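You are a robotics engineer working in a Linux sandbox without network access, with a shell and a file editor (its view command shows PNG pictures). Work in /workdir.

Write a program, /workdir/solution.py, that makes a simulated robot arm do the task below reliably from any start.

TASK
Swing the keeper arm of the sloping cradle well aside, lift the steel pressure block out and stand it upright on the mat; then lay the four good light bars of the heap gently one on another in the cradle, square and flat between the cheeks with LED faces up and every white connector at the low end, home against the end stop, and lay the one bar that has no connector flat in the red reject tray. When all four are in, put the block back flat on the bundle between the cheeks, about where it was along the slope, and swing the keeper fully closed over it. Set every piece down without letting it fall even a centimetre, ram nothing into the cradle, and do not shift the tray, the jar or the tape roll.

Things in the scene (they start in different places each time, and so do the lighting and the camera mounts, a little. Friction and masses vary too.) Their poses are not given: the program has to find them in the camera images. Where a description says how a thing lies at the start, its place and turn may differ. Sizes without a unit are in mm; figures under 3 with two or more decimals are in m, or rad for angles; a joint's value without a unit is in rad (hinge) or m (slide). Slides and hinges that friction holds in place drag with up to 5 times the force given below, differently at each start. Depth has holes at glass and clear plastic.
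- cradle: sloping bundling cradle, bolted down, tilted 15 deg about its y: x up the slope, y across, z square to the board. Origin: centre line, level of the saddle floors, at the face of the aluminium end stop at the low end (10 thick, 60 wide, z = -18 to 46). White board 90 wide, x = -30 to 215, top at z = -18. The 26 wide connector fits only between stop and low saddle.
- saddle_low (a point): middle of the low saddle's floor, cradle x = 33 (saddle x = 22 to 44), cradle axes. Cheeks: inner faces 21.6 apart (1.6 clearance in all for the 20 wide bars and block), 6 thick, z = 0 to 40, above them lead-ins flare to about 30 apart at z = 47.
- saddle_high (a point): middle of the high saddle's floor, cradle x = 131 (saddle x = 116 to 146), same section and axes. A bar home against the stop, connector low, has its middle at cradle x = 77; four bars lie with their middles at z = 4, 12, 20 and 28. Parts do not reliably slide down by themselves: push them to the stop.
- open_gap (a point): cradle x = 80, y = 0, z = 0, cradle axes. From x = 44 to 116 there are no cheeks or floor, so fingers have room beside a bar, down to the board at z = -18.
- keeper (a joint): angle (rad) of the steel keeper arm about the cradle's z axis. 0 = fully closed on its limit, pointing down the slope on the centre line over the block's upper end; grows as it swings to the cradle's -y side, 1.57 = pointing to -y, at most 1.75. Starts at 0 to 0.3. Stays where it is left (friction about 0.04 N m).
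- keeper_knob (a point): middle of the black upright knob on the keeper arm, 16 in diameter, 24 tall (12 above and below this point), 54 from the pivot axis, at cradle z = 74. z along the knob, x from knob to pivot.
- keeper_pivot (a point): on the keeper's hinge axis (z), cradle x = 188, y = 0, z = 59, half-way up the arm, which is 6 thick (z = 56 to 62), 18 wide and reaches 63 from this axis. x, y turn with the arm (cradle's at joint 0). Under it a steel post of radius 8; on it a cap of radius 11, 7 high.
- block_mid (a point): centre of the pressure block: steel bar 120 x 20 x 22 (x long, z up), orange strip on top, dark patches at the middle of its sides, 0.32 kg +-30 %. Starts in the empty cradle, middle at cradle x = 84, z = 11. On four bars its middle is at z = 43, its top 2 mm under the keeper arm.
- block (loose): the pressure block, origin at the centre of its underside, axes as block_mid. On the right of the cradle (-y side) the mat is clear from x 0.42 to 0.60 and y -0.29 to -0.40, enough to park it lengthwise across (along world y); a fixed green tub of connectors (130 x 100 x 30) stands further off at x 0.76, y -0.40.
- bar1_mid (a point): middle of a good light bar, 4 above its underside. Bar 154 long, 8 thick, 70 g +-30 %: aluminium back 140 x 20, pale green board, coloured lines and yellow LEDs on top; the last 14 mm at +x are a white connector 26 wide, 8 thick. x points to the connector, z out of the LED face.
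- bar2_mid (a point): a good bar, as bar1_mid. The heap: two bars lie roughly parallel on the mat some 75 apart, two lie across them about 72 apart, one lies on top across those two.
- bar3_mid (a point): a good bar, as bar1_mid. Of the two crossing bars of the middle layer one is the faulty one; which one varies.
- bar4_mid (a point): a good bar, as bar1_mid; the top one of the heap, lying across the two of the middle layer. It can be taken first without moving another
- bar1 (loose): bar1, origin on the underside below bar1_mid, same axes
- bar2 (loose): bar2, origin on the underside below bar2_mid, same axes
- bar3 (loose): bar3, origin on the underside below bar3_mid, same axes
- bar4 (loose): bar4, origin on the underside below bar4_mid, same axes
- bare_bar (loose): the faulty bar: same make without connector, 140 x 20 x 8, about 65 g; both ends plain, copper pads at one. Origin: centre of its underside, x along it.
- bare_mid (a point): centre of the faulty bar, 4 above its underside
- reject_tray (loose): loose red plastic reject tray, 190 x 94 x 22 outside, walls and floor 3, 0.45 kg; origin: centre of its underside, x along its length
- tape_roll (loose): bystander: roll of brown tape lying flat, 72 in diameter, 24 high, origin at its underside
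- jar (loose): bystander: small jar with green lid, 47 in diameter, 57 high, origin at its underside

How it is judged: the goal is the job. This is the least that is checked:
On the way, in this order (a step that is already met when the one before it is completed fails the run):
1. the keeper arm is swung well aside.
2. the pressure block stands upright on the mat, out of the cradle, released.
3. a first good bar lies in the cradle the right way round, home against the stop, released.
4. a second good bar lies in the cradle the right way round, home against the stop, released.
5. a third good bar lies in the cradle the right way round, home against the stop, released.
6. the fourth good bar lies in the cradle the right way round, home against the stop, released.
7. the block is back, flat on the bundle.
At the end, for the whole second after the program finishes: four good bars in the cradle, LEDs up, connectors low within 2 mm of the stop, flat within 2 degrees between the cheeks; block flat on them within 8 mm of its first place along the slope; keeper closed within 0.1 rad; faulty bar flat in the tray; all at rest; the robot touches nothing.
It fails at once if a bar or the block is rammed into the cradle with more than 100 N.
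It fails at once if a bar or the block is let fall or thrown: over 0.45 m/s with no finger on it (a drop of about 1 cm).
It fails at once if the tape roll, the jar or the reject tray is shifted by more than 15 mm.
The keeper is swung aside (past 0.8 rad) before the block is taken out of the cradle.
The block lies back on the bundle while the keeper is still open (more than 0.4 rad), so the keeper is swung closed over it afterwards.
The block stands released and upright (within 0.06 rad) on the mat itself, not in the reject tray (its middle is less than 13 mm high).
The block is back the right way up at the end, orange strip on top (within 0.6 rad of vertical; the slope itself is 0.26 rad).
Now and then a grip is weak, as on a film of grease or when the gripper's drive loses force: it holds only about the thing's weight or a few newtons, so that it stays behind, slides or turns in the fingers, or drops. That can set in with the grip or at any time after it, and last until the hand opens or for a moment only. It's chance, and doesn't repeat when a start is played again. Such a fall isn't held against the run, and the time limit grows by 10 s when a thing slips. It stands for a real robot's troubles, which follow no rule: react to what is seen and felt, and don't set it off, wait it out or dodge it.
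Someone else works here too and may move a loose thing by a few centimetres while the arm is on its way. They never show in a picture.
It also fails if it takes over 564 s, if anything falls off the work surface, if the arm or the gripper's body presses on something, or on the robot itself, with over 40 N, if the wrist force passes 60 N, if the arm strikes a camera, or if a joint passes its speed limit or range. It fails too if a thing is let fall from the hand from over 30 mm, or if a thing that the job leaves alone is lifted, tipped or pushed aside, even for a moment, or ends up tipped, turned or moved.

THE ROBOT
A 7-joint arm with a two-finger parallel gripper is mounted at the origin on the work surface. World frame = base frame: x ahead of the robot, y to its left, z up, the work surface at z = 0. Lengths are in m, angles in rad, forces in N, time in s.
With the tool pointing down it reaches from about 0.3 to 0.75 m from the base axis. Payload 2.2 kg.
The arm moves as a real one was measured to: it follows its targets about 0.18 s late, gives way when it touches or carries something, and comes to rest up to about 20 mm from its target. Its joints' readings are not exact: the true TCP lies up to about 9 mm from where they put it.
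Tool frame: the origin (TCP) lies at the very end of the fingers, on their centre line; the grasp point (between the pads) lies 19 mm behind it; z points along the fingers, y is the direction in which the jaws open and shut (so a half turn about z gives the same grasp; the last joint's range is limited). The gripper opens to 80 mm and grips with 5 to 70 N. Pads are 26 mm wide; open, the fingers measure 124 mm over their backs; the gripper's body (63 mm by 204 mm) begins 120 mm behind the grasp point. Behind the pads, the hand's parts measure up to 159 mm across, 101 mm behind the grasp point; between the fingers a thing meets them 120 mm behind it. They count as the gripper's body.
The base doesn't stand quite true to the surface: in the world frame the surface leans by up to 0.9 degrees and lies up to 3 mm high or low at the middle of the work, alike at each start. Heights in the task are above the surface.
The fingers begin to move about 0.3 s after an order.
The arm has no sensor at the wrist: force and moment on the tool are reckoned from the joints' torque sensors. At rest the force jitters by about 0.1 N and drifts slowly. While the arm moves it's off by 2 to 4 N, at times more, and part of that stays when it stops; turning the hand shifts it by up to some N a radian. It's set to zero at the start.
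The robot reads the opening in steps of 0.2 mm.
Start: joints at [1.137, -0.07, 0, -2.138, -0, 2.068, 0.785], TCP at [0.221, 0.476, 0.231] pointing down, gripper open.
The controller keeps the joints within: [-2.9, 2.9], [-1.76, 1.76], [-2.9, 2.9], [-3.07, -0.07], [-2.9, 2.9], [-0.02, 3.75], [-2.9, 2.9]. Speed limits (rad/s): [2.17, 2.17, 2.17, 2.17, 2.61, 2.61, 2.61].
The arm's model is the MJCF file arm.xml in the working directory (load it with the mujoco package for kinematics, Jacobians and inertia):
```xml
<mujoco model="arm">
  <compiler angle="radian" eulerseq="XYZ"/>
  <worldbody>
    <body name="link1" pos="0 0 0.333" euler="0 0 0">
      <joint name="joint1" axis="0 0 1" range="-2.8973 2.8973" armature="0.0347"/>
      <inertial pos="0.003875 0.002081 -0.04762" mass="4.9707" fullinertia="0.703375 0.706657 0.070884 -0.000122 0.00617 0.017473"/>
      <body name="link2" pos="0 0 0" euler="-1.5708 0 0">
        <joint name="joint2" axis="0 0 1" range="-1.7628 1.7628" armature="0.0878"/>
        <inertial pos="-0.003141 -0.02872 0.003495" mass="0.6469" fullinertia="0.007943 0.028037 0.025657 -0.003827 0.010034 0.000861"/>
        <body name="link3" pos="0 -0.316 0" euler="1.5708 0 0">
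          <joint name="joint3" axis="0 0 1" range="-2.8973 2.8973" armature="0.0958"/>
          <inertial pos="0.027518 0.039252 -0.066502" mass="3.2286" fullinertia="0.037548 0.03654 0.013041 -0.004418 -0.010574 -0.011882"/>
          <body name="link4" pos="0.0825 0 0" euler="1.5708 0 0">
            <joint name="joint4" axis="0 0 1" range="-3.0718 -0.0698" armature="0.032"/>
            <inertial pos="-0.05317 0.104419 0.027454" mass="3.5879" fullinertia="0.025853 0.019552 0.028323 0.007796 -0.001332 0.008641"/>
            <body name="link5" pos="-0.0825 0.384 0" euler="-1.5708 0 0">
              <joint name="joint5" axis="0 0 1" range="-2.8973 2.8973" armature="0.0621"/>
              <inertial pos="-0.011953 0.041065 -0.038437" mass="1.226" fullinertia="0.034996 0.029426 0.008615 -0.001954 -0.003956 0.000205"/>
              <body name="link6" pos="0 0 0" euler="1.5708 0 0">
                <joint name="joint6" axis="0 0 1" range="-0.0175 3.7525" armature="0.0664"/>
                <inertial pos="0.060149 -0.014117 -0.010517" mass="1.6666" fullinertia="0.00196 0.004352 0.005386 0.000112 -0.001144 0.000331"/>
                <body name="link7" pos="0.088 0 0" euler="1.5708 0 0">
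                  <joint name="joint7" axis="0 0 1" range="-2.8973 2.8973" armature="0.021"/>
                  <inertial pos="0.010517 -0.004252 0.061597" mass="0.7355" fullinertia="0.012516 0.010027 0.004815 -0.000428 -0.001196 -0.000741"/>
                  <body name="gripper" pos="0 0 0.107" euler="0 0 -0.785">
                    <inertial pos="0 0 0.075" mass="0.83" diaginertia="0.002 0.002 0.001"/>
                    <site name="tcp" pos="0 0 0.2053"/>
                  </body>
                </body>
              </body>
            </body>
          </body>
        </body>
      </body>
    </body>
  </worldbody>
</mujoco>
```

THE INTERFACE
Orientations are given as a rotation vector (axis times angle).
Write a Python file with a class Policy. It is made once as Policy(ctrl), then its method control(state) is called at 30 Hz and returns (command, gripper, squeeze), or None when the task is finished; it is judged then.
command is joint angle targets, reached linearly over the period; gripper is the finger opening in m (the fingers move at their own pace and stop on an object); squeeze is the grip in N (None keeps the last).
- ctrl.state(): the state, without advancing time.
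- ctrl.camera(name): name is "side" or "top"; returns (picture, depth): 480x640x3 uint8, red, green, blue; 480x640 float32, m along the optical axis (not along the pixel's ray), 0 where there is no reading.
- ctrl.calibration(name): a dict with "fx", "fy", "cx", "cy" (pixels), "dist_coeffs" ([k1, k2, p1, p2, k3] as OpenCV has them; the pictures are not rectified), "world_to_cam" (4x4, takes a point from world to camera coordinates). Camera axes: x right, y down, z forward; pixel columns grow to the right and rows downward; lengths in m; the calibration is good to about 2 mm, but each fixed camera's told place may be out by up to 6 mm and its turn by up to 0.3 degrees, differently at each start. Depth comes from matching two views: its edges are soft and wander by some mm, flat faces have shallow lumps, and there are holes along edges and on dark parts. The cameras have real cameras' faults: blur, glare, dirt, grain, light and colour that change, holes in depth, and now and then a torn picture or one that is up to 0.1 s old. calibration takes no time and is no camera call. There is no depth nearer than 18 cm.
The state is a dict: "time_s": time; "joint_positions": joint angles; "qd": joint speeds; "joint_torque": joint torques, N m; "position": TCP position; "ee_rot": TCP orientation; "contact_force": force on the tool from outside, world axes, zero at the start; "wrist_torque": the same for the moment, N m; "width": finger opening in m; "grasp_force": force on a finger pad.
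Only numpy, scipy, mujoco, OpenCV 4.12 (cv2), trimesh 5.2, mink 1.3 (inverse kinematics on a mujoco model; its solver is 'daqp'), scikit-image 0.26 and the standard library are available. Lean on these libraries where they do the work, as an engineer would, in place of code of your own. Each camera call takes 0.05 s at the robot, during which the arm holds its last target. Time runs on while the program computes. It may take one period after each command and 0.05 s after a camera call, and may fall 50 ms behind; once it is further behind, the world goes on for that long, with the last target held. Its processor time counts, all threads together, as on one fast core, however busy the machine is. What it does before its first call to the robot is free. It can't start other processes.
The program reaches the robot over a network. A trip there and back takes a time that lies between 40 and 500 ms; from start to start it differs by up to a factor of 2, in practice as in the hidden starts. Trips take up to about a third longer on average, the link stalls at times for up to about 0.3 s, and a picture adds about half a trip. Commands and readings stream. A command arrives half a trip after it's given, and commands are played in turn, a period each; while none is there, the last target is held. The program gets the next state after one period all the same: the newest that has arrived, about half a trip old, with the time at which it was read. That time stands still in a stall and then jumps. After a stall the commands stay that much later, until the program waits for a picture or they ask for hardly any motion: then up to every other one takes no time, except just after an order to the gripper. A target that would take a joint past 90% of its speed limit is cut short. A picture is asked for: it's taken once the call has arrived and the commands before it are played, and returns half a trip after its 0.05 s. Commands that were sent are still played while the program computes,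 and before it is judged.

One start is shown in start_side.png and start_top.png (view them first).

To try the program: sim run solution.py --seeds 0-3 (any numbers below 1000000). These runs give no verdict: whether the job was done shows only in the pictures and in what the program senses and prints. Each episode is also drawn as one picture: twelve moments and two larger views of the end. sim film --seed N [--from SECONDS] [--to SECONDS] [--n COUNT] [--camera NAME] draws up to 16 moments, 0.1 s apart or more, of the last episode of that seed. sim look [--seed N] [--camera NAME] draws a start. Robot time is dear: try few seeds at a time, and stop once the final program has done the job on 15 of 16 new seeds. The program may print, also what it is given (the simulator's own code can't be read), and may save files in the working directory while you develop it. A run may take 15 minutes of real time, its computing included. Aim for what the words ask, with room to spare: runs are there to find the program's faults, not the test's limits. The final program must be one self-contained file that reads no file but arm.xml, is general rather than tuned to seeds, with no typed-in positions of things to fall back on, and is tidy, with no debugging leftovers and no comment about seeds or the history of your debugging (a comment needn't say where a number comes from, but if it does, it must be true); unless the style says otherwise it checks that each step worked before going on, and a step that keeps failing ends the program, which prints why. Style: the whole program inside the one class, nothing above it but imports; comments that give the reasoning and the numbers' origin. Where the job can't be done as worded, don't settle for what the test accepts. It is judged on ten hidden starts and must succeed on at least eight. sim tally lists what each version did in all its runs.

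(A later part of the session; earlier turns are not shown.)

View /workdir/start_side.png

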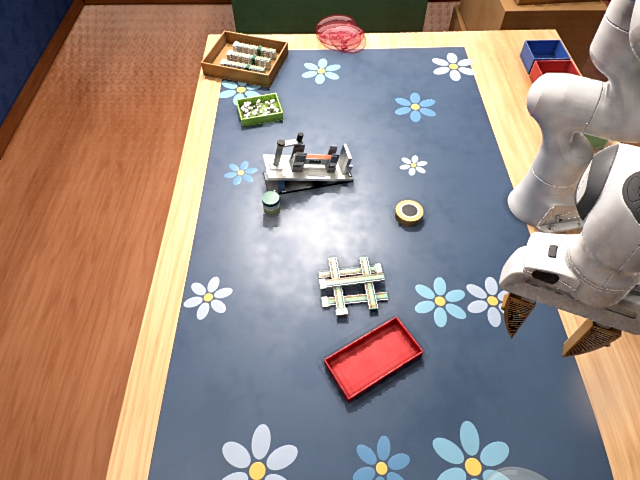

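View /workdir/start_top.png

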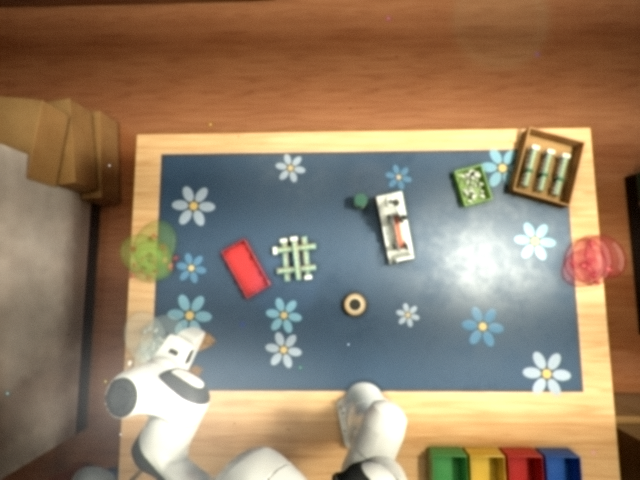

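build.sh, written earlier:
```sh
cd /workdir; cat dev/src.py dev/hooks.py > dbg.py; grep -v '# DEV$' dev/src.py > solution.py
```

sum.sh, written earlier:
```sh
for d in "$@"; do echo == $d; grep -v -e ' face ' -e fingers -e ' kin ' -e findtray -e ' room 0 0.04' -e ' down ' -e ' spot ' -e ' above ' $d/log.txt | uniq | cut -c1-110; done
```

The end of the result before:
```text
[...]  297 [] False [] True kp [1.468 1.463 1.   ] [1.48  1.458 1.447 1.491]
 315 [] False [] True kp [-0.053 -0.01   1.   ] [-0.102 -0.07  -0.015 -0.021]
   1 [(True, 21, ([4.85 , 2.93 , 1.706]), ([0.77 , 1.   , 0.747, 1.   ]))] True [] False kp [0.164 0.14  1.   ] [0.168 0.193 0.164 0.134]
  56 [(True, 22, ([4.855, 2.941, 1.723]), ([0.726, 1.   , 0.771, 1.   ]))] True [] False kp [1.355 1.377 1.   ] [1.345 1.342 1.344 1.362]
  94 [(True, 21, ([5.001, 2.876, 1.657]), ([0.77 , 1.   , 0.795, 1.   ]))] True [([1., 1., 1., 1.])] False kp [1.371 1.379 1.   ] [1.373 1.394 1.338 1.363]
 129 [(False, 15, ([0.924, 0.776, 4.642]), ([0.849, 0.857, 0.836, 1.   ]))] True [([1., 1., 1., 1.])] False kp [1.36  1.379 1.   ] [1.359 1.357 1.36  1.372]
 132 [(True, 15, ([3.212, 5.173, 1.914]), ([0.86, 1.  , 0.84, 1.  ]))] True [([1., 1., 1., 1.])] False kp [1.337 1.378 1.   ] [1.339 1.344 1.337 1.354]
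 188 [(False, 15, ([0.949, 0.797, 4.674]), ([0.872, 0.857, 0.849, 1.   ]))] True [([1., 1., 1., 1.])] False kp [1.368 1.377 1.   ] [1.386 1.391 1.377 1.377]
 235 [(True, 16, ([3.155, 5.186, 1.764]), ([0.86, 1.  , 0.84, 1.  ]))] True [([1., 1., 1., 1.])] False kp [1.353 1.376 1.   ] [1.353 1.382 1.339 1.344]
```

```bash
cd /workdir && sim run dbg.py --seeds 8,11,12,16 2>&1 | tail -60; sh dev/sum.sh data/run_{5937,3917,7716,4524}
```

```text
seed 8: ran (289.87 s, 7.5 s of it while the program computed)
  peaks (forces smoothed over 0.04 s; joint_speed as a share of its limit): {'wrist_N': 10.94, 'joint_speed': 0.68}
  printed:
    ID 5937
    At 190 s: the grip feels weak; gripping again.
    Done.
    fr [0.801 1.047 0.594 0.857 0.837 0.613 0.399] bias [-0.358 -0.185 -0.138  0.194 -0.085 -0.036  0.009]
seed 11: ran (100.27 s, 2.89 s of it while the program computed)
  peaks (forces smoothed over 0.04 s; joint_speed as a share of its limit): {'wrist_N': 8.97, 'joint_speed': 0.57}
  printed:
    ID 3917
    Giving up: the block is not to be seen, or not upright.
    fr [0.901 1.108 0.608 0.952 0.846 0.554 0.448] bias [-0.181 -0.036 -0.199  0.114 -0.004 -0.093 -0.002]
seed 12: ran (356.12 s, 13.94 s of it while the program computed)
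  peaks (forces smoothed over 0.04 s; joint_speed as a share of its limit): {'wrist_N': 8.37, 'joint_speed': 0.62}
  printed:
    ID 7716
    At 224 s: a finger came down on something.
    At 240 s: a finger came down on something.
    At 255 s: a finger came down on something.
    At 270 s: a finger came down on something.
    At 285 s: a finger came down on something.
    At 301 s: a finger came down on something.
    At 316 s: a finger came down on something.
    At 331 s: a finger came down on something.
    At 346 s: a finger came down on something.
    Giving up: the bars keep going wrong.
    fr [0.898 1.009 0.602 1.107 0.846 0.482 0.488] bias [-0.141 -0.128 -0.073  0.251  0.021  0.026  0.064]
seed 16: ran (90.94 s, 2.91 s of it while the program computed)
  peaks (forces smoothed over 0.04 s; joint_speed as a share of its limit): {'wrist_N': 7.33, 'joint_speed': 0.55}
  printed:
    ID 4524
    Giving up: the block is not to be seen, or not upright.
    fr [0.814 1.042 0.637 0.937 0.885 0.487 0.456] bias [-0.321 -0.058 -0.183  0.134 -0.037 -0.016 -0.004]
seed 8 drawn, picture: /workdir/pics/film_36_8.png
seed 11 drawn, picture: /workdir/pics/film_36_11.png
seed 12 drawn, picture: /workdir/pics/film_36_12.png
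seed 16 drawn, picture: /workdir/pics/film_36_16.png
4 run
== data/run_5937
3.9 align 0.9517 [-5.707 -5.981]
3.9 align 0.7814 [1.934 3.093]
3.9 rough [[ 0.958 -0.13  -0.257  0.445]
 [ 0.126  0.991 -0.034 -0.092]
 [ 0.259  0.     0.966  0.037]
 [ 0.     0.     0.     1.   ]]
3.9 board 1 1 [ 2.21   0.619 12.993]
3.9 board 0.8302 1 [-0.758 -2.127 -7.68 ]
3.9 slot_top 0.08 21.98
3.9 cradle [ 0.446 -0.092  0.037] 0.1398 0.456 -2.062e-05
3.9 bar True [0.475 0.077 0.016] -0.1145 0.02118 [4.563 2.567 1.346] [0.646 0.714 0.819 1.   ]
39.0 keeper 0.08109 0.1283 0.6667
49.1 keeper hand [184.893 -52.636  66.624] [-1.2   -0.442 -0.743]
55.9 keeper 1.469 1.463 0.6842
63.2 closed [-0.09   0.556  2.976] 0.01775 50
68.0 slot -0.2008 1.831
71.7 slot -22.67 23.58
73.0 show [0.    0.    0.088] 17.57
76.7 grip [ 0.993  0.51  -3.886] 0.8857 0.3333 -0.14694047
85.3 lowered [ 0.941  0.705 -0.532] [ 1.403 -2.788  0.814]
93.5 block [ 0.449 -0.383  0.   ] [ 0.448 -0.388  0.019] [0.955 1.    1.    1.   ]
93.5 bar True [0.474 0.076 0.016] -0.1198 0.0221 [3.328 1.554 0.987] [0.655 0.714 0.831 0.5  ]
98.2 hover [ 0.091  0.747 -4.653] 0.6726 0.7143
101.9 closed [-0.255  0.177  0.887] 0.01739 30
101.9 show [0.    0.    0.088] 18.76
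108.4 grip [-3.078 -1.233  4.057] 0.8533 0.875 0.3
114.3 lowered [-2.896  0.026 -0.332] [ 3.065 -5.527  3.174]
116.1 pushed 5 [ 0.69   0.305 -0.379] [ 0.355 -3.993  1.814] 30
117.2 pushed 9 [ 2.957  0.211 -0.549] [-5.391 -3.635  4.004] 30
118.2 pushed 13 [ 3.248  0.139 -0.664] [-9.054 -3.838  4.693] 30
124.8 slot_top 0.08 8.204
124.8 bar False [0.518 0.073 0.008] -1.715 0.01566 [0.761 0.576 3.31 ] [0.821 1.    0.833 1.   ]
129.6 hover [ 0.147 -0.056  1.757] 0.8333 1
133.6 closed [-0.241 -0.2    0.916] 0.01739 30
138.8 tray [-0.391  0.303 -3.073] 0.9724 0.9091
142.9 lowered [ 0.12   0.061 -0.024] [ 2.115 -3.349 -0.182]
150.5 bar True [0.443 0.084 0.008] 1.517 0.01545 [3.342 4.981] [0.854 1.    0.805 1.   ]
155.1 hover [-0.108  0.083 -1.856] 0.8765 1
158.8 closed [-0.     0.308  1.021] 0.01739 30
158.8 show [0.    0.    0.088] 17.49
164.6 grip [-4.078 -1.105 12.821] 0.8289 0.8333 0.3
171.2 lowered [-2.993  0.042 -0.371] [ 1.462 -3.104  2.067]
173.0 pushed 5 [ 1.31   0.382 -0.541] [-1.514 -4.319  3.986] 30
174.1 pushed 9 [ 3.533  0.303 -0.607] [-5.27  -4.537  4.572] 30
175.1 pushed 13 [ 3.781  0.239 -0.708] [-8.673 -4.529  4.883] 30
182.0 slot_top 0.08 14.46
182.0 bar True [0.479 0.118 0.   ] 3.035 0.007873 [2.667 3.622] [0.728 0.667 0.915 1.   ]
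186.5 hover [-0.447  0.852 -3.617] 0.8269 0.6667
190.4 closed [0.242 0.176 1.009] 0.01921 3.499
192.7 closed [0.243 0.177 1.007] 0.01519 30
192.7 show [0.    0.    0.088] 17.29
197.4 grip [-1.501 -1.149  9.665] 0.8816 0.8333 0.3
202.7 lowered [-2.629 -0.106 -0.437] [ 2.101 -3.616  1.464]
204.5 pushed 5 [ 2.391  0.065 -0.658] [-1.774 -3.822  3.17 ] 30
205.4 pushed 9 [ 2.989 -0.001 -0.841] [-5.443 -4.272  5.068] 30.01
212.2 slot_top 0.08 23.1
212.2 bar True [0.478 0.042 0.   ] -0.09368 0.007613 [5.289 3.39 ] [0.963 0.8   0.963 1.   ]
217.9 hover [-0.002 -0.054  0.116] 0.963 0.8
221.7 closed [-0.491 -0.629  0.853] 0.01537 30
221.7 show [0.025 0.    0.088] 17.04
228.4 grip [-2.507 -1.695 -1.791] 0.9459 1 0.3
234.5 lowered [-2.815 -0.072 -0.527] [ 3.409 -4.026  0.63 ]
236.3 pushed 5 [ 1.917  0.054 -0.706] [-0.413 -2.559  3.114] 30
237.3 pushed 9 [ 3.09   0.008 -0.866] [-3.896 -3.414  5.503] 30.01
238.2 pushed 13 [ 3.476 -0.058 -0.987] [-7.327 -3.907  6.878] 30.01
245.0 slot_top 0.08 29.19
245.0 block [ 0.449 -0.383  0.   ] [ 0.446 -0.386  0.021] [0.932 1.    1.    1.   ]
250.1 hover [-1.228 -0.049  1.538] 0.95 1
254.0 closed [-0.745 -0.079  2.837] 0.01665 50
254.0 show [0.    0.    0.088] 16.75
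259.7 grip [ 0.405  1.703 -0.996] 0.8919 0.6667 0.20108414
265.3 lowered [-0.145 -0.207 -0.071] [ 3.174 -3.431  1.812]
271.8 slot_top 0.08 53.18
271.8 onbundle 0.08427 0.08498 0.9429
271.8 keeper 1.458 1.463 0.6842
281.7 keeper hand [135.8     3.38   66.227] [-1.927 -1.983 -0.435]
288.1 keeper -0.04928 -0.0126 0.6111
288.1 slot_top 0.08 53.88
== data/run_3917
4.5 align 0.9485 [-2.185 12.032]
4.5 align 0.7553 [2.676 0.929]
4.5 rough [[ 0.943  0.216 -0.253  0.478]
 [-0.208  0.976  0.056 -0.239]
 [ 0.259  0.     0.966  0.038]
 [ 0.     0.     0.     1.   ]]
4.5 board 1 1 [ -1.072   2.867 -10.086]
4.5 board 0.8235 1 [-0.907 -2.447 -2.33 ]
4.5 slot_top 0.08 21.7
4.5 cradle [ 0.478 -0.234  0.038] -0.2286 0.5211 -0.0003014
4.5 bar True [0.537 0.047 0.016] -0.2464 0.02239 [4.69  3.625 2.621] [0.712 0.833 0.756 1.   ]
40.2 keeper -0.01745 0.01557 0.8889
51.3 keeper hand [181.736 -52.908  66.723] [-4.121  0.262  0.999]
58.9 keeper 1.368 1.401 1
67.5 closed [-0.314  0.362  2.794] 0.01775 49.99
72.5 slot -1.169 0.9578
76.1 slot -26.09 20.83
77.3 show [0.  0.  0.1] 6.21
81.6 grip [-1.321  2.378 -4.407] 1 1 -0.06655431
89.6 lowered [0.581 0.454 0.031] [-0.546  0.455  1.837]
98.0 slot_top 0.064 -17.94
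98.0 slot_top 0.08 -18.59
98.0 slot_top 0.096 -17.06
== data/run_7716
3.7 align 0.958 [-6.754  6.913]
3.7 align 0.8012 [ 4.273 -0.9  ]
3.7 rough [[ 0.954  0.157 -0.256  0.428]
 [-0.151  0.988  0.041 -0.033]
 [ 0.259  0.     0.966  0.037]
 [ 0.     0.     0.     1.   ]]
3.7 board 1 1 [0.537 0.713 0.988]
3.7 board 0.875 0.6 [-0.006 -3.598  0.798]
3.7 slot_top 0.08 22.15
3.7 cradle [ 0.428 -0.033  0.037] -0.156 0.4356 0.0001515
3.7 bar True [0.632 0.089 0.016] -0.2697 0.02086 [4.707 2.818 1.923] [0.793 0.833 0.85  1.   ]
38.3 keeper 0.02176 0.03664 0.8889
48.1 keeper hand [185.92  -52.858  67.192] [-3.463  1.416 -0.225]
54.5 keeper 1.475 1.476 1
61.8 closed [-0.336  2.082  3.161] 0.01775 50
66.6 slot 0.3809 2.364
70.2 slot -22.24 25.21
71.5 show [0.    0.    0.088] 24.33
74.1 grip [-2.393  0.236 -4.169] 1 1 0.3
83.2 lowered [ 0.35   0.877 -0.423] [ 1.06   3.64  -0.958]
90.7 block [ 0.448 -0.347  0.   ] [ 0.448 -0.352  0.021] [1.    1.    0.768 0.   ]
90.7 bar True [0.631 0.087 0.016] -0.2858 0.02159 [3.731 2.628 1.64 ] [0.658 0.143 0.863 1.   ]
95.4 hover [ 0.369  2.091 15.367] 0.78 0.8333
99.1 closed [-0.417  0.419  0.866] 0.01739 29.98
99.1 show [0.025 0.    0.088] 26.58
105.7 grip [ -0.408  -2.539 -16.8  ] 0.716 0.6 0.12849832
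113.8 lowered [-2.951 -0.17   0.614] [ 3.2   -1.332  7.567]
115.6 pushed 5 [ 1.637 -0.383  0.637] [-1.668 -2.556  0.201] 29.98
116.5 pushed 9 [ 2.027 -0.361  0.492] [-5.873 -2.359  0.536] 29.98
123.2 slot_top 0.08 5.964
123.2 bar False [0.67  0.071 0.008] -1.852 0.01544 [1.768 1.748 3.334] [0.706 0.167 0.75  1.   ]
129.1 hover [ 4.086 -0.076  5.78 ] 0.8033 1
132.8 closed [-0.374 -0.528  1.046] 0.01739 30
137.8 tray [ 0.034 -0.012  0.727] 0.989 1
141.9 lowered [0.007 0.289 0.223] [ 1.307 -0.394  2.248]
149.6 bar True [0.6   0.097 0.008] 1.123 0.01612 [2.451 3.97 ] [0.743 1.    0.812 1.   ]
154.0 hover [-1.456  0.539 -9.427] 0.6622 1
157.8 closed [-0.048  0.125  0.956] 0.01739 30
157.8 show [0.    0.    0.088] 20.95
163.7 grip [3.471 2.796 0.071] 0.716 0.8 0.3
172.1 lowered [-3.184  0.254  0.633] [3.948 1.201 6.013]
173.9 pushed 5 [2.277 0.287 0.529] [-1.752  1.064  4.035] 30
174.9 pushed 9 [2.991 0.394 0.386] [-4.678  0.062  5.658] 30
181.8 slot_top 0.08 14.08
181.8 bar True [0.643 0.116 0.   ] -0.376 0.007699 [4.575 3.372] [0.582 0.75  0.974 1.   ]
187.5 hover [ 0.246 -0.177  2.855] 0.8298 1
191.2 closed [0.074 0.698 0.377] 0.01739 30
191.2 show [0.025 0.    0.088] 24.35
197.8 grip [ -0.221  -1.786 -22.329] 0.6543 0.8 0.3
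197.8 grip2 [  0.313   2.437 -20.069] 0.5926 0.4 0.3
204.3 lowered [-4.29   0.222  3.048] [2.314 0.188 6.091]
207.5 flattened [-4.604  0.201  2.83 ]
209.5 pushed 5 [ 0.955 -0.023  2.778] [-2.596 -1.791 -0.664] 30.01
210.4 pushed 9 [ 1.276 -0.005  2.65 ] [-6.092 -1.457 -1.155] 30.01
217.0 slot_top 0.08 22.78
217.0 bar True [0.619 0.046 0.   ] 2.759 0.007359 [2.936 3.944] [0.689 0.    0.987 1.   ]
221.7 hover [-1.075  0.189  8.988] 0.6882 0
232.2 slot_top 0.08 23.65
232.2 slot_top 0.064 25.05
232.2 slot_top 0.08 23.65
232.2 slot_top 0.096 22.99
232.2 bar True [0.619 0.046 0.   ] 2.758 0.007933 [3.037 3.962] [0.698 0.    0.987 1.   ]
237.2 hover [-1.006  0.13  10.05 ] 0.7158 0
247.6 slot_top 0.08 24.17
247.6 slot_top 0.064 25.74
247.6 slot_top 0.08 24.17
247.6 slot_top 0.096 22.16
247.6 bar True [0.619 0.046 0.   ] 2.759 0.007715 [2.876 3.983] [0.698 0.    0.987 1.   ]
252.0 hover [-1.122  0.279  9.576] 0.6737 0
262.7 slot_top 0.08 22.55
262.7 slot_top 0.064 23.29
262.7 slot_top 0.08 22.55
262.7 slot_top 0.096 22.37
262.7 bar True [0.619 0.046 0.   ] 2.758 0.007298 [3.01  3.975] [0.698 0.    1.    1.   ]
267.2 hover [-0.985  0.164  8.661] 0.7188 0
277.6 slot_top 0.08 22.75
277.6 slot_top 0.064 23.16
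277.6 slot_top 0.08 22.75
277.6 slot_top 0.096 22.52
277.6 bar True [0.619 0.046 0.   ] 2.759 0.007265 [2.883 3.929] [0.679 0.    1.    1.   ]
282.6 hover [-0.822  0.097  9.286] 0.75 0.1667
293.2 slot_top 0.08 22.21
293.2 slot_top 0.064 24.98
293.2 slot_top 0.08 22.21
293.2 slot_top 0.096 19.89
293.2 bar True [0.619 0.046 0.   ] 2.758 0.0075 [3.005 3.941] [0.689 0.    0.975 1.   ]
298.1 hover [-1.343  0.228  8.154] 0.6737 0
308.5 slot_top 0.08 23.58
308.5 slot_top 0.064 24.71
308.5 slot_top 0.08 23.58
308.5 slot_top 0.096 23.07
308.5 bar True [0.619 0.046 0.   ] 2.758 0.007362 [3.026 3.964] [0.689 0.    1.    1.   ]
313.1 hover [-0.9    0.112 10.021] 0.7188 0
323.7 slot_top 0.08 23.72
323.7 slot_top 0.064 23.98
323.7 slot_top 0.08 23.72
323.7 slot_top 0.096 24.44
323.7 bar True [0.351 0.002 0.016] -3.01 0.02574 [-0.367 -0.768] [0.123 0.    0.136 0.25 ]
323.7 bar True [0.619 0.046 0.   ] 2.758 0.008173 [3.108 3.997] [0.698 0.    1.    1.   ]
328.4 hover [-1.006  0.137  9.586] 0.6979 0
338.8 slot_top 0.08 23.24
338.8 slot_top 0.064 22.84
338.8 slot_top 0.08 23.24
338.8 slot_top 0.096 23.91
338.8 bar True [ 0.321 -0.01   0.016] 0.6785 0.02384 [-1.183 -1.097] [0.084 0.    0.119 0.333]
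338.8 bar True [0.619 0.046 0.   ] 2.759 0.007608 [2.85 3.99] [0.689 0.    1.    1.   ]
343.8 hover [-0.797  0.111  9.185] 0.7423 0.1667
354.4 slot_top 0.08 21.56
== data/run_4524
3.9 align 0.9494 [-4.516 11.187]
3.9 align 0.7585 [2.996 0.382]
3.9 rough [[ 0.964  0.06  -0.258  0.459]
 [-0.058  0.998  0.015 -0.091]
 [ 0.259  0.     0.966  0.038]
 [ 0.     0.     0.     1.   ]]
3.9 board 0.9776 0 [ -0.285   0.632 -15.392]
3.9 board 0.6847 0.4 [  1.978  -2.93  -10.587]
3.9 slot_top 0.08 21.96
3.9 cradle [ 0.458 -0.089  0.038] -0.07506 0.454 -3.805e-05
3.9 bar True [0.55  0.057 0.016] -0.1682 0.02036 [3.724 2.217 1.874] [0.681 0.    0.817 1.   ]
37.0 keeper 0.1075 0.15 0.6842
46.6 keeper hand [183.996 -52.864  67.366] [-1.708  0.196  0.117]
53.2 keeper 1.431 1.436 0.5556
60.4 closed [-0.205  0.379  3.055] 0.01775 50
65.2 slot -0.6937 1.413
69.0 slot -30.92 34.86
70.1 show [-0.025  0.     0.088] 22.69
73.0 grip [-1.079  2.349 -5.067] 0.9556 0.6667 -0.20162654
80.8 lowered [ 0.577  0.646 -0.22 ] [ 0.351  0.632 -0.436]
88.7 slot_top 0.064 -14.57
88.7 slot_top 0.08 -15.2
88.7 slot_top 0.096 -14.98
```

```bash
cd /workdir && grep -E '^98.0 face|spot' data/run_3917/log.txt | head -12;  grep -E '^88.7 face|spot' data/run_4524/log.txt | head -12; grep -E 'down|room' data/run_7716/log.txt; cat > /tmp/a.py <<'E'
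import sys; sys.path.insert(0,'dev')
from view import *
ims=[]
for i in '3917','4524','7716':
    g=surveys(i)[-1]; ims.append(np.hstack([up(g[0][1][60:400,170:520,::-1],2),up(g[2][1][70:410,170:560,::-1],2)]))
cv2.imwrite('o.png',np.vstack(ims))
E
python /tmp/a.py
```

View /workdir/o.png

```text
58.9 spot [ 0.4  -0.36  0.  ]
98.0 face [ 0.58  -0.314  0.047] -0.783 0.01608 [178.654 194.438 204.606]
98.0 face [ 0.684 -0.34   0.039] -0.6811 0.01884 [212.218 230.768 219.343]
98.0 face [ 0.4   -0.362  0.021] 0.01187 0.001773 [255.    232.812 187.656]
98.0 face [0.542 0.044 0.021] 0.002147 0.002092 [190.387 212.671 178.879]
98.0 face [ 0.456 -0.284  0.03 ] -0.617 0.0118 [213.278 232.339 242.001]
98.0 face [ 0.488 -0.292  0.03 ] -0.6494 0.01501 [163.253 182.615 193.55 ]
98.0 face [ 0.728 -0.03   0.025] -0.5982 0.01245 [170.782 227.105 213.785]
98.0 face [ 0.622 -0.324  0.064] -0.7154 0.05323 [148.016 170.839 195.579]
98.0 face [0.706 0.016 0.03 ] 0.5935 0.01977 [167.179 225.883 201.795]
98.0 face [ 0.71  -0.028  0.025] -0.5978 0.01479 [166.186 221.739 210.547]
98.0 face [0.748 0.002 0.025] 0.6197 0.01559 [156.791 194.192 204.591]
53.2 spot [ 0.424 -0.384  0.   ]
88.7 face [ 0.664 -0.158  0.043] -0.8041 0.02034 [205.827 212.882 213.087]
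88.7 face [ 0.422 -0.382  0.02 ] -0.02076 0.0007017 [255.    241.23  212.144]
88.7 face [0.552 0.056 0.02 ] 0.005817 0.002922 [231.015 240.804 221.264]
88.7 face [ 0.56  -0.15   0.039] -0.7421 0.02391 [ 98.059 107.522 113.779]
88.7 face [ 0.744 -0.034  0.027] -0.598 0.01316 [129.595 169.974 162.625]
88.7 face [ 0.614 -0.154  0.065] -0.7887 0.05131 [140.794 158.47  179.97 ]
88.7 face [ 0.728 -0.022  0.032] -0.587 0.01949 [131.559 179.384 161.823]
88.7 face [0.718 0.01  0.031] 0.6186 0.01948 [114.913 142.929 152.308]
88.7 face [0.59  0.048 0.016] -0.005802 0.007092 [226.413 235.554 217.351]
88.7 face [0.472 0.386 0.009] -0.01196 0.001118 [124.297  27.008  30.704]
88.7 face [ 0.432 -0.14   0.028] -0.7126 0.02009 [194.376 202.13  209.355]
54.5 room 0 0.04
60.6 down [-0.141 -0.83   3.11 ] 0
90.7 room 0 0.04
97.9 down [-0.418  0.418  0.866] 0
123.2 room 0 0.04
131.7 down [-0.375 -0.526  1.047] 0
149.6 room 0 0.04
156.7 down [-0.051  0.126  0.954] 0
181.8 room 0 0.04
190.0 down [0.079 0.693 0.378] 0
217.0 room 0 0.04
224.3 down [-1.414 -3.34   7.852] 0
232.2 room 0 0.04
239.8 down [-1.349 -3.587  7.682] 0
247.6 room 0 0.04
254.7 down [-1.307 -3.541  7.694] 0
262.7 room 0 0.04
269.7 down [-1.322 -3.592  7.817] 0
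277.6 room 0 0.04
285.2 down [-1.401 -3.734  7.608] 0
293.2 room 0 0.04
300.6 down [-1.347 -3.609  7.726] 0
308.5 room 0 0.04
315.9 down [-1.475 -3.779  7.603] 0
323.7 room 0 0.04
330.9 down [-1.386 -3.561  7.785] 0
338.8 room 0 0.04
346.4 down [-1.228 -3.561  7.715] 0
```

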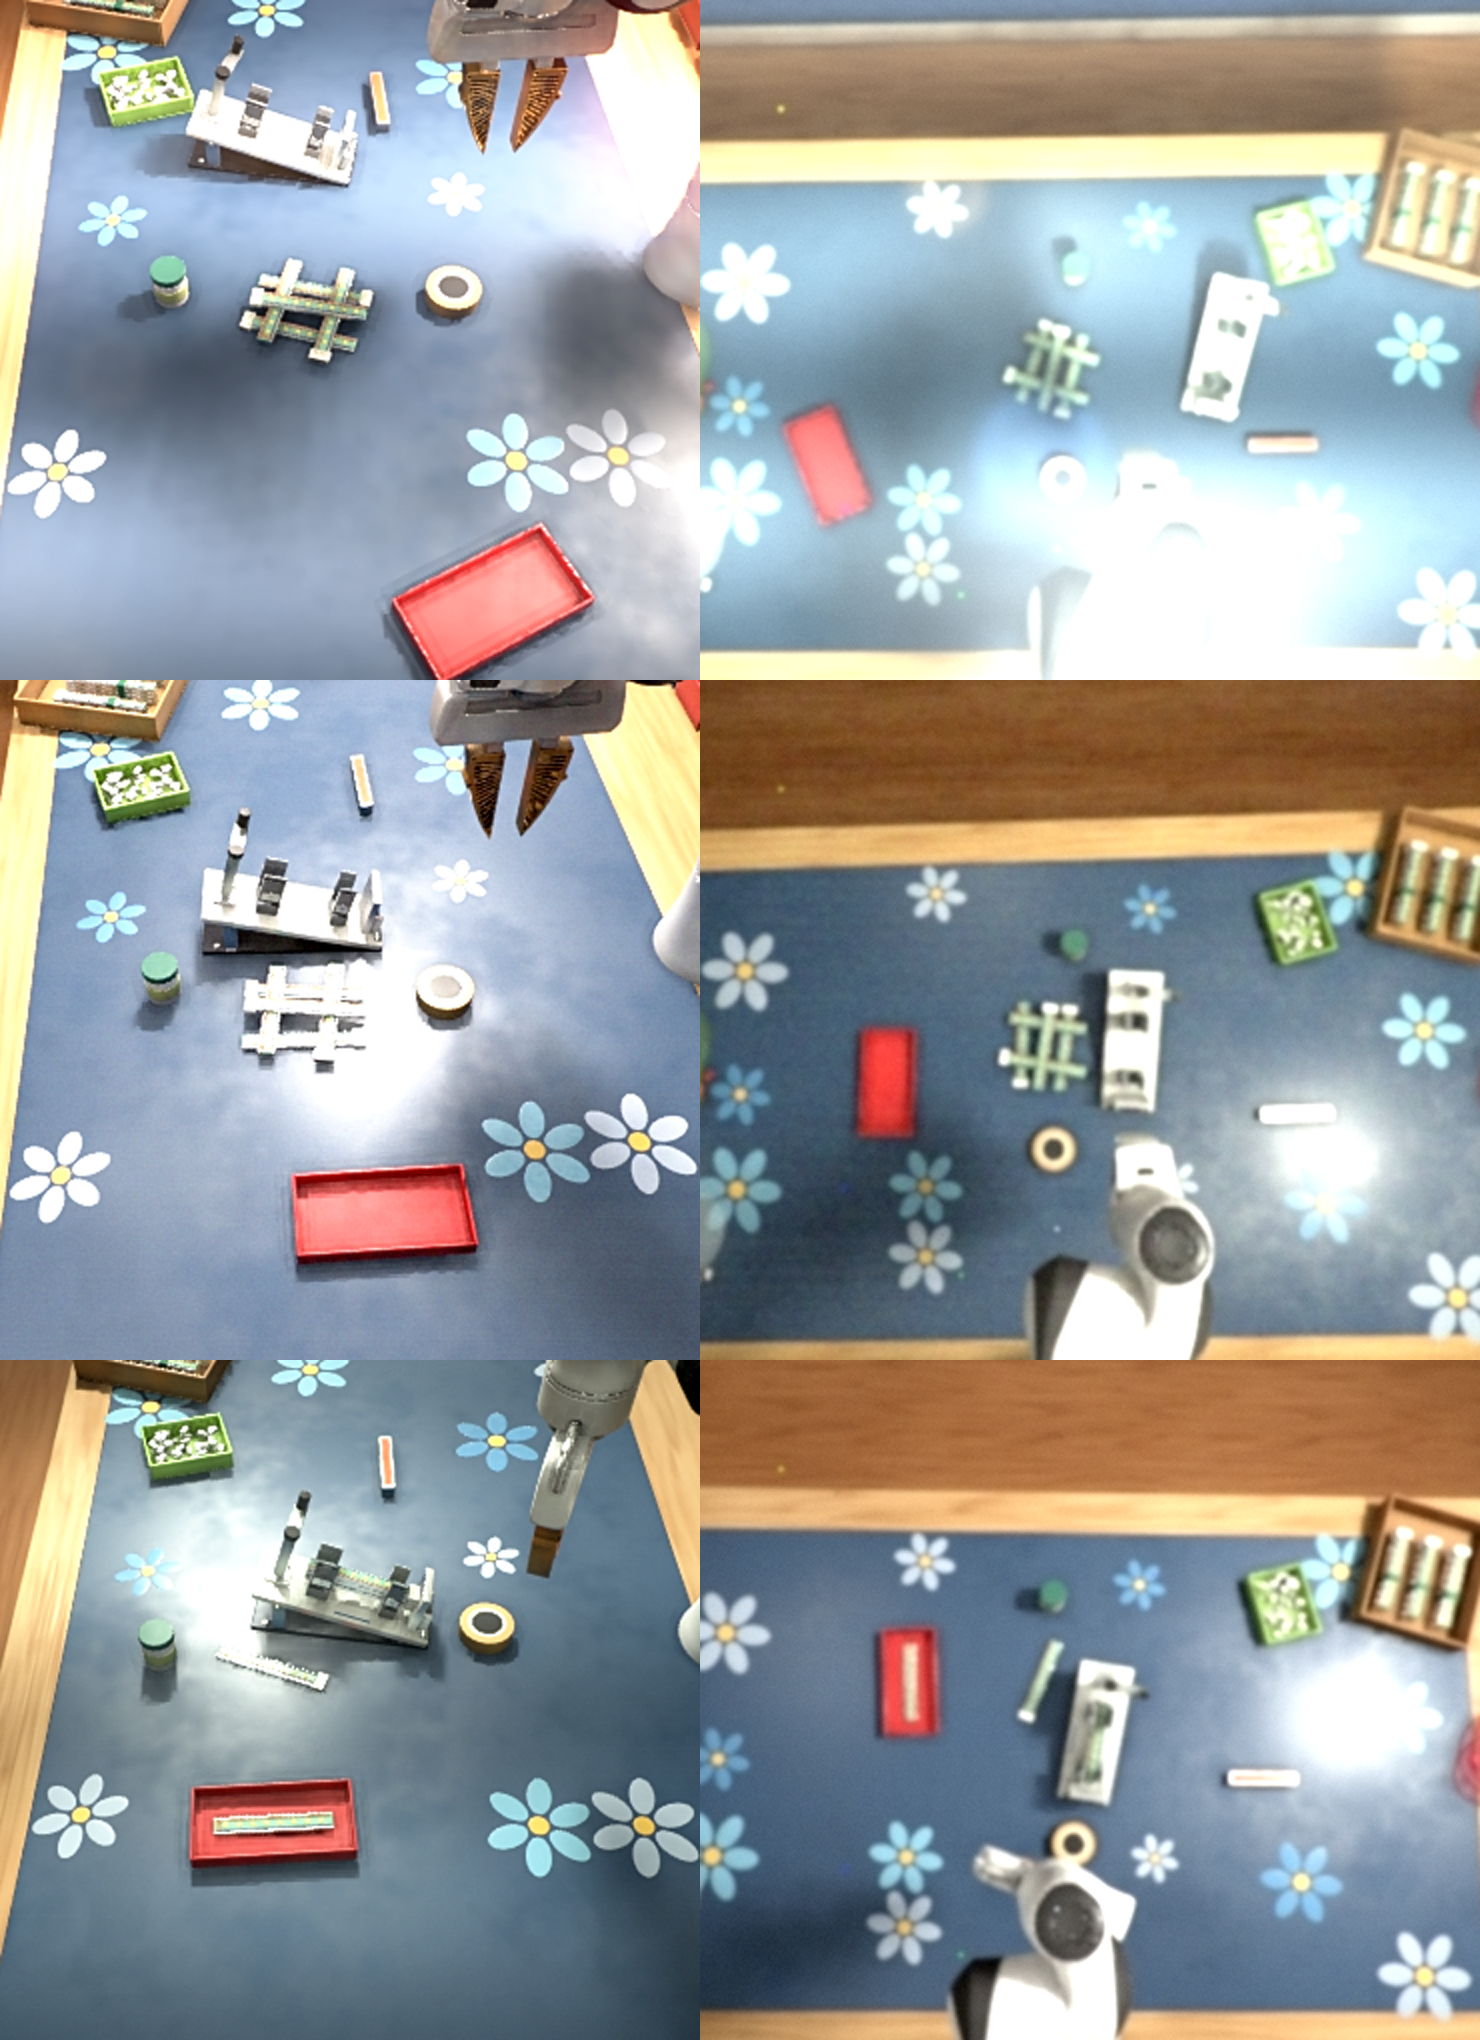

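```bash
cd /workdir && cat > /tmp/e.py <<'E'
from dev.ed import *
F='dev/src.py'
between(F,"    def room_for_fingers","    def grasp(self",'''    def room_for_hand(self, piece):
        """Where along a piece, and how wide open, the hand can come down without meeting the piece's neighbours."""
        knob = self.knob_place(self.keeper)[:3, 3] + (0, 0, 0.012)
        keeper = self.apply(np.linalg.inv(piece.pose) @ self.cradle, np.linspace((0.188, 0, 0.069), knob, 4))
        options = []
        for along, opening in itertools.product((0, 7, -7, 14, -14, 30, -30, 42, -42, 54, -54), (40, 32)):
            # A finger is a wedge whose back climbs 2 mm for each mm outwards.
            backs = np.vstack([self.lattice(range(along - 12, along + 13, 4), (-y, y), [2 * y - opening])
                               for y in range(opening // 2 + 2, 48, 4)])
            points = self.apply(piece.pose, backs + (0, 0, piece.tip_height))
            crowded = np.any(self.sample(self.scene.heights.T, self.cells(points)) > points[:, 2] + 0.003)
            # The gripper's body, 63 x 204 mm from 139 mm up, keeps 7 mm from the keeper's cap of radius 11.
            body = (abs(keeper - (along / 1000, 0, 0.232)) < (0.0495, 0.12, 0.1)).all(1).any()
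            place = self.apply(piece.pose, (along / 1000, 0, 0))
            failed_twice = sum(np.linalg.norm(place - other) < 0.02 for other in self.blocked) > 1
            options.append((body or failed_twice, crowded, abs(along), -opening if not crowded else opening,
                            (along / 1000, opening / 1000)))
        return min(options)[-1]

''')
sub(F,("self.room_for_fingers(piece)","self.room_for_hand(piece)"),
("""            raise self.Setback("a finger came down on something")""","""            self.blocked.append(self.apply(T, (along, 0, 0)))
            raise self.Setback("the hand came down on something")"""),
("""piece.weight, self.state["width"]
""","""piece.weight, self.state["width"]
        self.blocked = []
"""),
("""        self.steps = self.job()""","""        self.blocked = []  # where the hand could not come down since its last grasp
        self.steps = self.job()"""),
("""        self.block_x = 0.084""","""        self.keeper = None  # the keeper's angle
        self.block_x = 0.084"""),
("""        for _ in range(4):
            yield from self.attempt(self.swing_keeper(self.find_keeper(), goal))
            if abs(self.find_keeper() - goal) < tolerance:
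""","""        self.keeper = self.find_keeper()
        for _ in range(4):
            yield from self.attempt(self.swing_keeper(self.keeper, goal))
            self.keeper = self.find_keeper()
            if abs(self.keeper - goal) < tolerance:
"""),
("""        yield from self.show_over_cradle(seat)
        # The gap between the saddles is x = 44 to 116 mm, and the pads are 26 mm wide.
        if abs(self.apply(np.linalg.inv(self.slot), self.carrying(seat, (along / 2, 0, 0))[:3])[0] - 0.08) > 0.019:
            raise self.Setback("the piece is held too far from its middle")
""","""        def check_room():
            # The gap between the saddles is x = 44 to 116 mm, and the pads are 26 mm wide.
            if abs(self.apply(np.linalg.inv(self.slot), self.carrying(seat, (along / 2, 0, 0))[:3])[0] - 0.08) > 0.019:
                raise self.Setback("the piece is held too far from its middle, and must be taken afresh")

        check_room()
        yield from self.show_over_cradle(seat)
        check_room()
"""),
("if fit.support > 0.7 and fit.end_support > 0.3 and abs(fit.x[1])","if fit.support > 0.62 and fit.end_support > 0.3 and abs(fit.x[1])"),
("""        for face, (red, green, blue) in self.faces():
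            if red < 1.15 * green and (green > 1.02 * blue or blue > 220) and not self.lies_in_tray(face):
""","""        block = self.find_block()
        for face, (red, green, blue) in self.faces():
            if block and np.linalg.norm(face[:2, 3] - block.pose[:2, 3]) < 0.025:
                continue
            if red < 1.15 * green and (green > 1.02 * blue or blue > 220) and not self.lies_in_tray(face):
"""),
("""            if red > 1.1 * green and 0.016""","""            if red > green and 0.016"""),
("""                if max(fit.support for fit in fits) > 0.5:
                    return block""","""                if sum(fit.support + fit.end_support / 2 for fit in fits) > 1.1:
                    return block"""),
)
E
python - < /tmp/e.py; sh dev/build.sh
cat > dev/b4.py <<'E'
from st import *
def tryblock(P):
    out=[]
    for face,c in P.faces():
        if 0.016<face[2,3]<0.027 and abs(face[2,0])<.06:
            b=P.block(P.frame((*face[:2,3],0),P.heading(face))); f=P.locate(b); out.append(('%.2f %.2f'%tuple(face[:2,3]),round(float(c[0]/c[1]),2),np.array([(x.support,x.end_support) for x in f]).ravel()))
    return out
for i in IDS:
    P=start(i); P.first_look(); print(i,tryblock(P))
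for i in '3917 4524 7716 5937 3665'.split():
    P=load_policy(i); print(i); P.keeper=1.45
    for g in surveys(i)[2:8]:
        P.use(g); b=P.find_bar(1,1); print(tryblock(P),b and (b.good,P.room_for_hand(b)))
E
OMP_NUM_THREADS=1 python dev/b4.py | sed 's/array//g'
```

View /workdir/pics/film_36_8.png

```text
3532 [('0.64 0.12', 0.96, ([0.909, 0.25 , 0.241, 0.   ]))]
3665 [('0.51 0.04', 0.92, ([0.662, 0.   , 0.179, 0.   ]))]
3917 [('0.54 0.05', 1.0, ([0.932, 0.333, 0.375, 0.   ]))]
4384 [('0.58 0.06', 0.96, ([0.878, 0.   , 0.036, 0.   ]))]
4524 [('0.55 0.06', 0.96, ([0.868, 0.   , 0.5  , 0.   ]))]
4700 [('0.49 0.21', 0.95, ([0.762, 0.5  , 0.375, 0.   ]))]
4826 [('0.54 0.23', 0.84, ([0.729, 0.5  , 0.304, 0.   ]))]
4852 [('0.53 0.06', 0.96, ([0.868, 0.   , 0.483, 0.   ]))]
5168 [('0.54 0.15', 0.9, ([0.7  , 0.667, 0.143, 0.   ]))]
5349 [('0.56 0.09', 0.93, ([0.73 , 0.667, 0.196, 0.   ]))]
5864 [('0.58 0.15', 0.92, ([0.654, 0.   , 0.196, 0.   ]))]
5886 [('0.61 0.03', 0.96, ([0.919, 0.333, 0.482, 0.   ]))]
5937 [('0.47 0.08', 0.95, ([0.895, 0.   , 0.   , 0.   ]))]
6069 [('0.64 0.07', 0.94, ([0.851, 0.   , 0.   , 0.   ]))]
6095 [('0.60 0.08', 0.88, ([0.697, 0.667, 0.143, 0.   ]))]
6649 [('0.50 0.08', 0.88, ([0.667, 0.667, 0.25 , 0.   ]))]
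6698 [('0.59 0.21', 0.93, ([0.779, 0.5  , 0.357, 0.   ]))]
6870 [('0.50 0.24', 0.94, ([0.839, 0.5  , 0.125, 0.   ]))]
7287 [('0.65 0.24', 0.95, ([0.679, 0.25 , 0.37 , 0.   ]))]
7356 [('0.49 0.22', 0.88, ([0.776, 0.5  , 0.214, 0.   ]))]
7595 [('0.56 0.17', 1.0, ([0.696, 0.5  , 0.679, 0.   ]))]
7716 [('0.63 0.09', 0.96, ([0.622, 0.333, 0.268, 0.   ]))]
8401 [('0.47 0.18', 0.89, ([0.753, 0.5  , 0.069, 0.   ]))]
3917
[('0.40 -0.36', 1.1, ([0.909, 1.   , 0.759, 0.   ])), ('0.54 0.04', 0.9, ([0.77 , 0.667, 0.107, 0.   ]))] (True, (0.0, 0.04))
4524
[('0.42 -0.38', 1.06, ([0.977, 0.667, 0.   , 0.   ])), ('0.55 0.06', 0.96, ([0.763, 0.   , 0.5  , 0.   ]))] (True, (0.0, 0.04))
7716
[('0.45 -0.35', 1.27, ([1.   , 1.   , 0.768, 0.   ])), ('0.63 0.09', 0.97, ([0.932, 0.333, 0.268, 0.   ]))] (True, (0.0, 0.04))
[('0.45 -0.35', 1.18, ([1.   , 1.   , 0.768, 0.   ]))] (False, (0.0, 0.04))
[('0.45 -0.35', 1.22, ([1.   , 1.   , 0.786, 0.   ]))] (True, (0.0, 0.04))
[('0.45 -0.35', 1.29, ([1.   , 1.   , 0.768, 0.   ]))] (True, (0.0, 0.04))
[('0.45 -0.35', 1.22, ([1.  , 1.  , 0.75, 0.  ]))] (True, (0.042, 0.04))
[('0.45 -0.35', 1.22, ([1.   , 1.   , 0.768, 0.   ]))] (True, (0.042, 0.04))
5937
[('0.47 0.08', 0.89, ([0.724, 0.667, 0.   , 0.   ])), ('0.45 -0.39', 1.49, ([0.955, 1.   , 1.   , 1.   ]))] (True, (0.0, 0.04))
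[('0.45 -0.39', 1.5, ([0.955, 1.   , 0.982, 0.667]))] (False, (0.0, 0.04))
[('0.45 -0.39', 1.46, ([0.955, 1.   , 0.964, 0.667]))] (True, (0.0, 0.04))
[('0.45 -0.39', 1.48, ([0.955, 1.   , 0.982, 1.   ]))] (True, (0.0, 0.04))
[('0.45 -0.39', 1.5, ([0.932, 1.   , 1.   , 1.   ]))] (True, (0.0, 0.04))
[('0.45 -0.39', 1.48, ([0.932, 1.   , 1.   , 1.   ]))] None
3665
[('0.51 0.04', 0.9, ([0.757, 0.667, 0.018, 0.   ]))] (True, (0.0, 0.04))
[('0.45 -0.35', 1.89, ([1., 1., 1., 1.])), ('0.51 0.04', 0.91, ([0.676, 0.667, 0.036, 0.   ]))] (True, (0.0, 0.04))
[('0.45 -0.35', 1.85, ([1.   , 1.   , 0.983, 0.667]))] (True, (0.0, 0.04))
[('0.45 -0.35', 1.89, ([1., 1., 1., 1.]))] (False, (0.0, 0.04))
[('0.45 -0.35', 1.86, ([1., 1., 1., 1.]))] (True, (0.0, 0.04))
[('0.45 -0.35', 1.9, ([1., 1., 1., 1.]))] (True, (0.0, 0.04))
```

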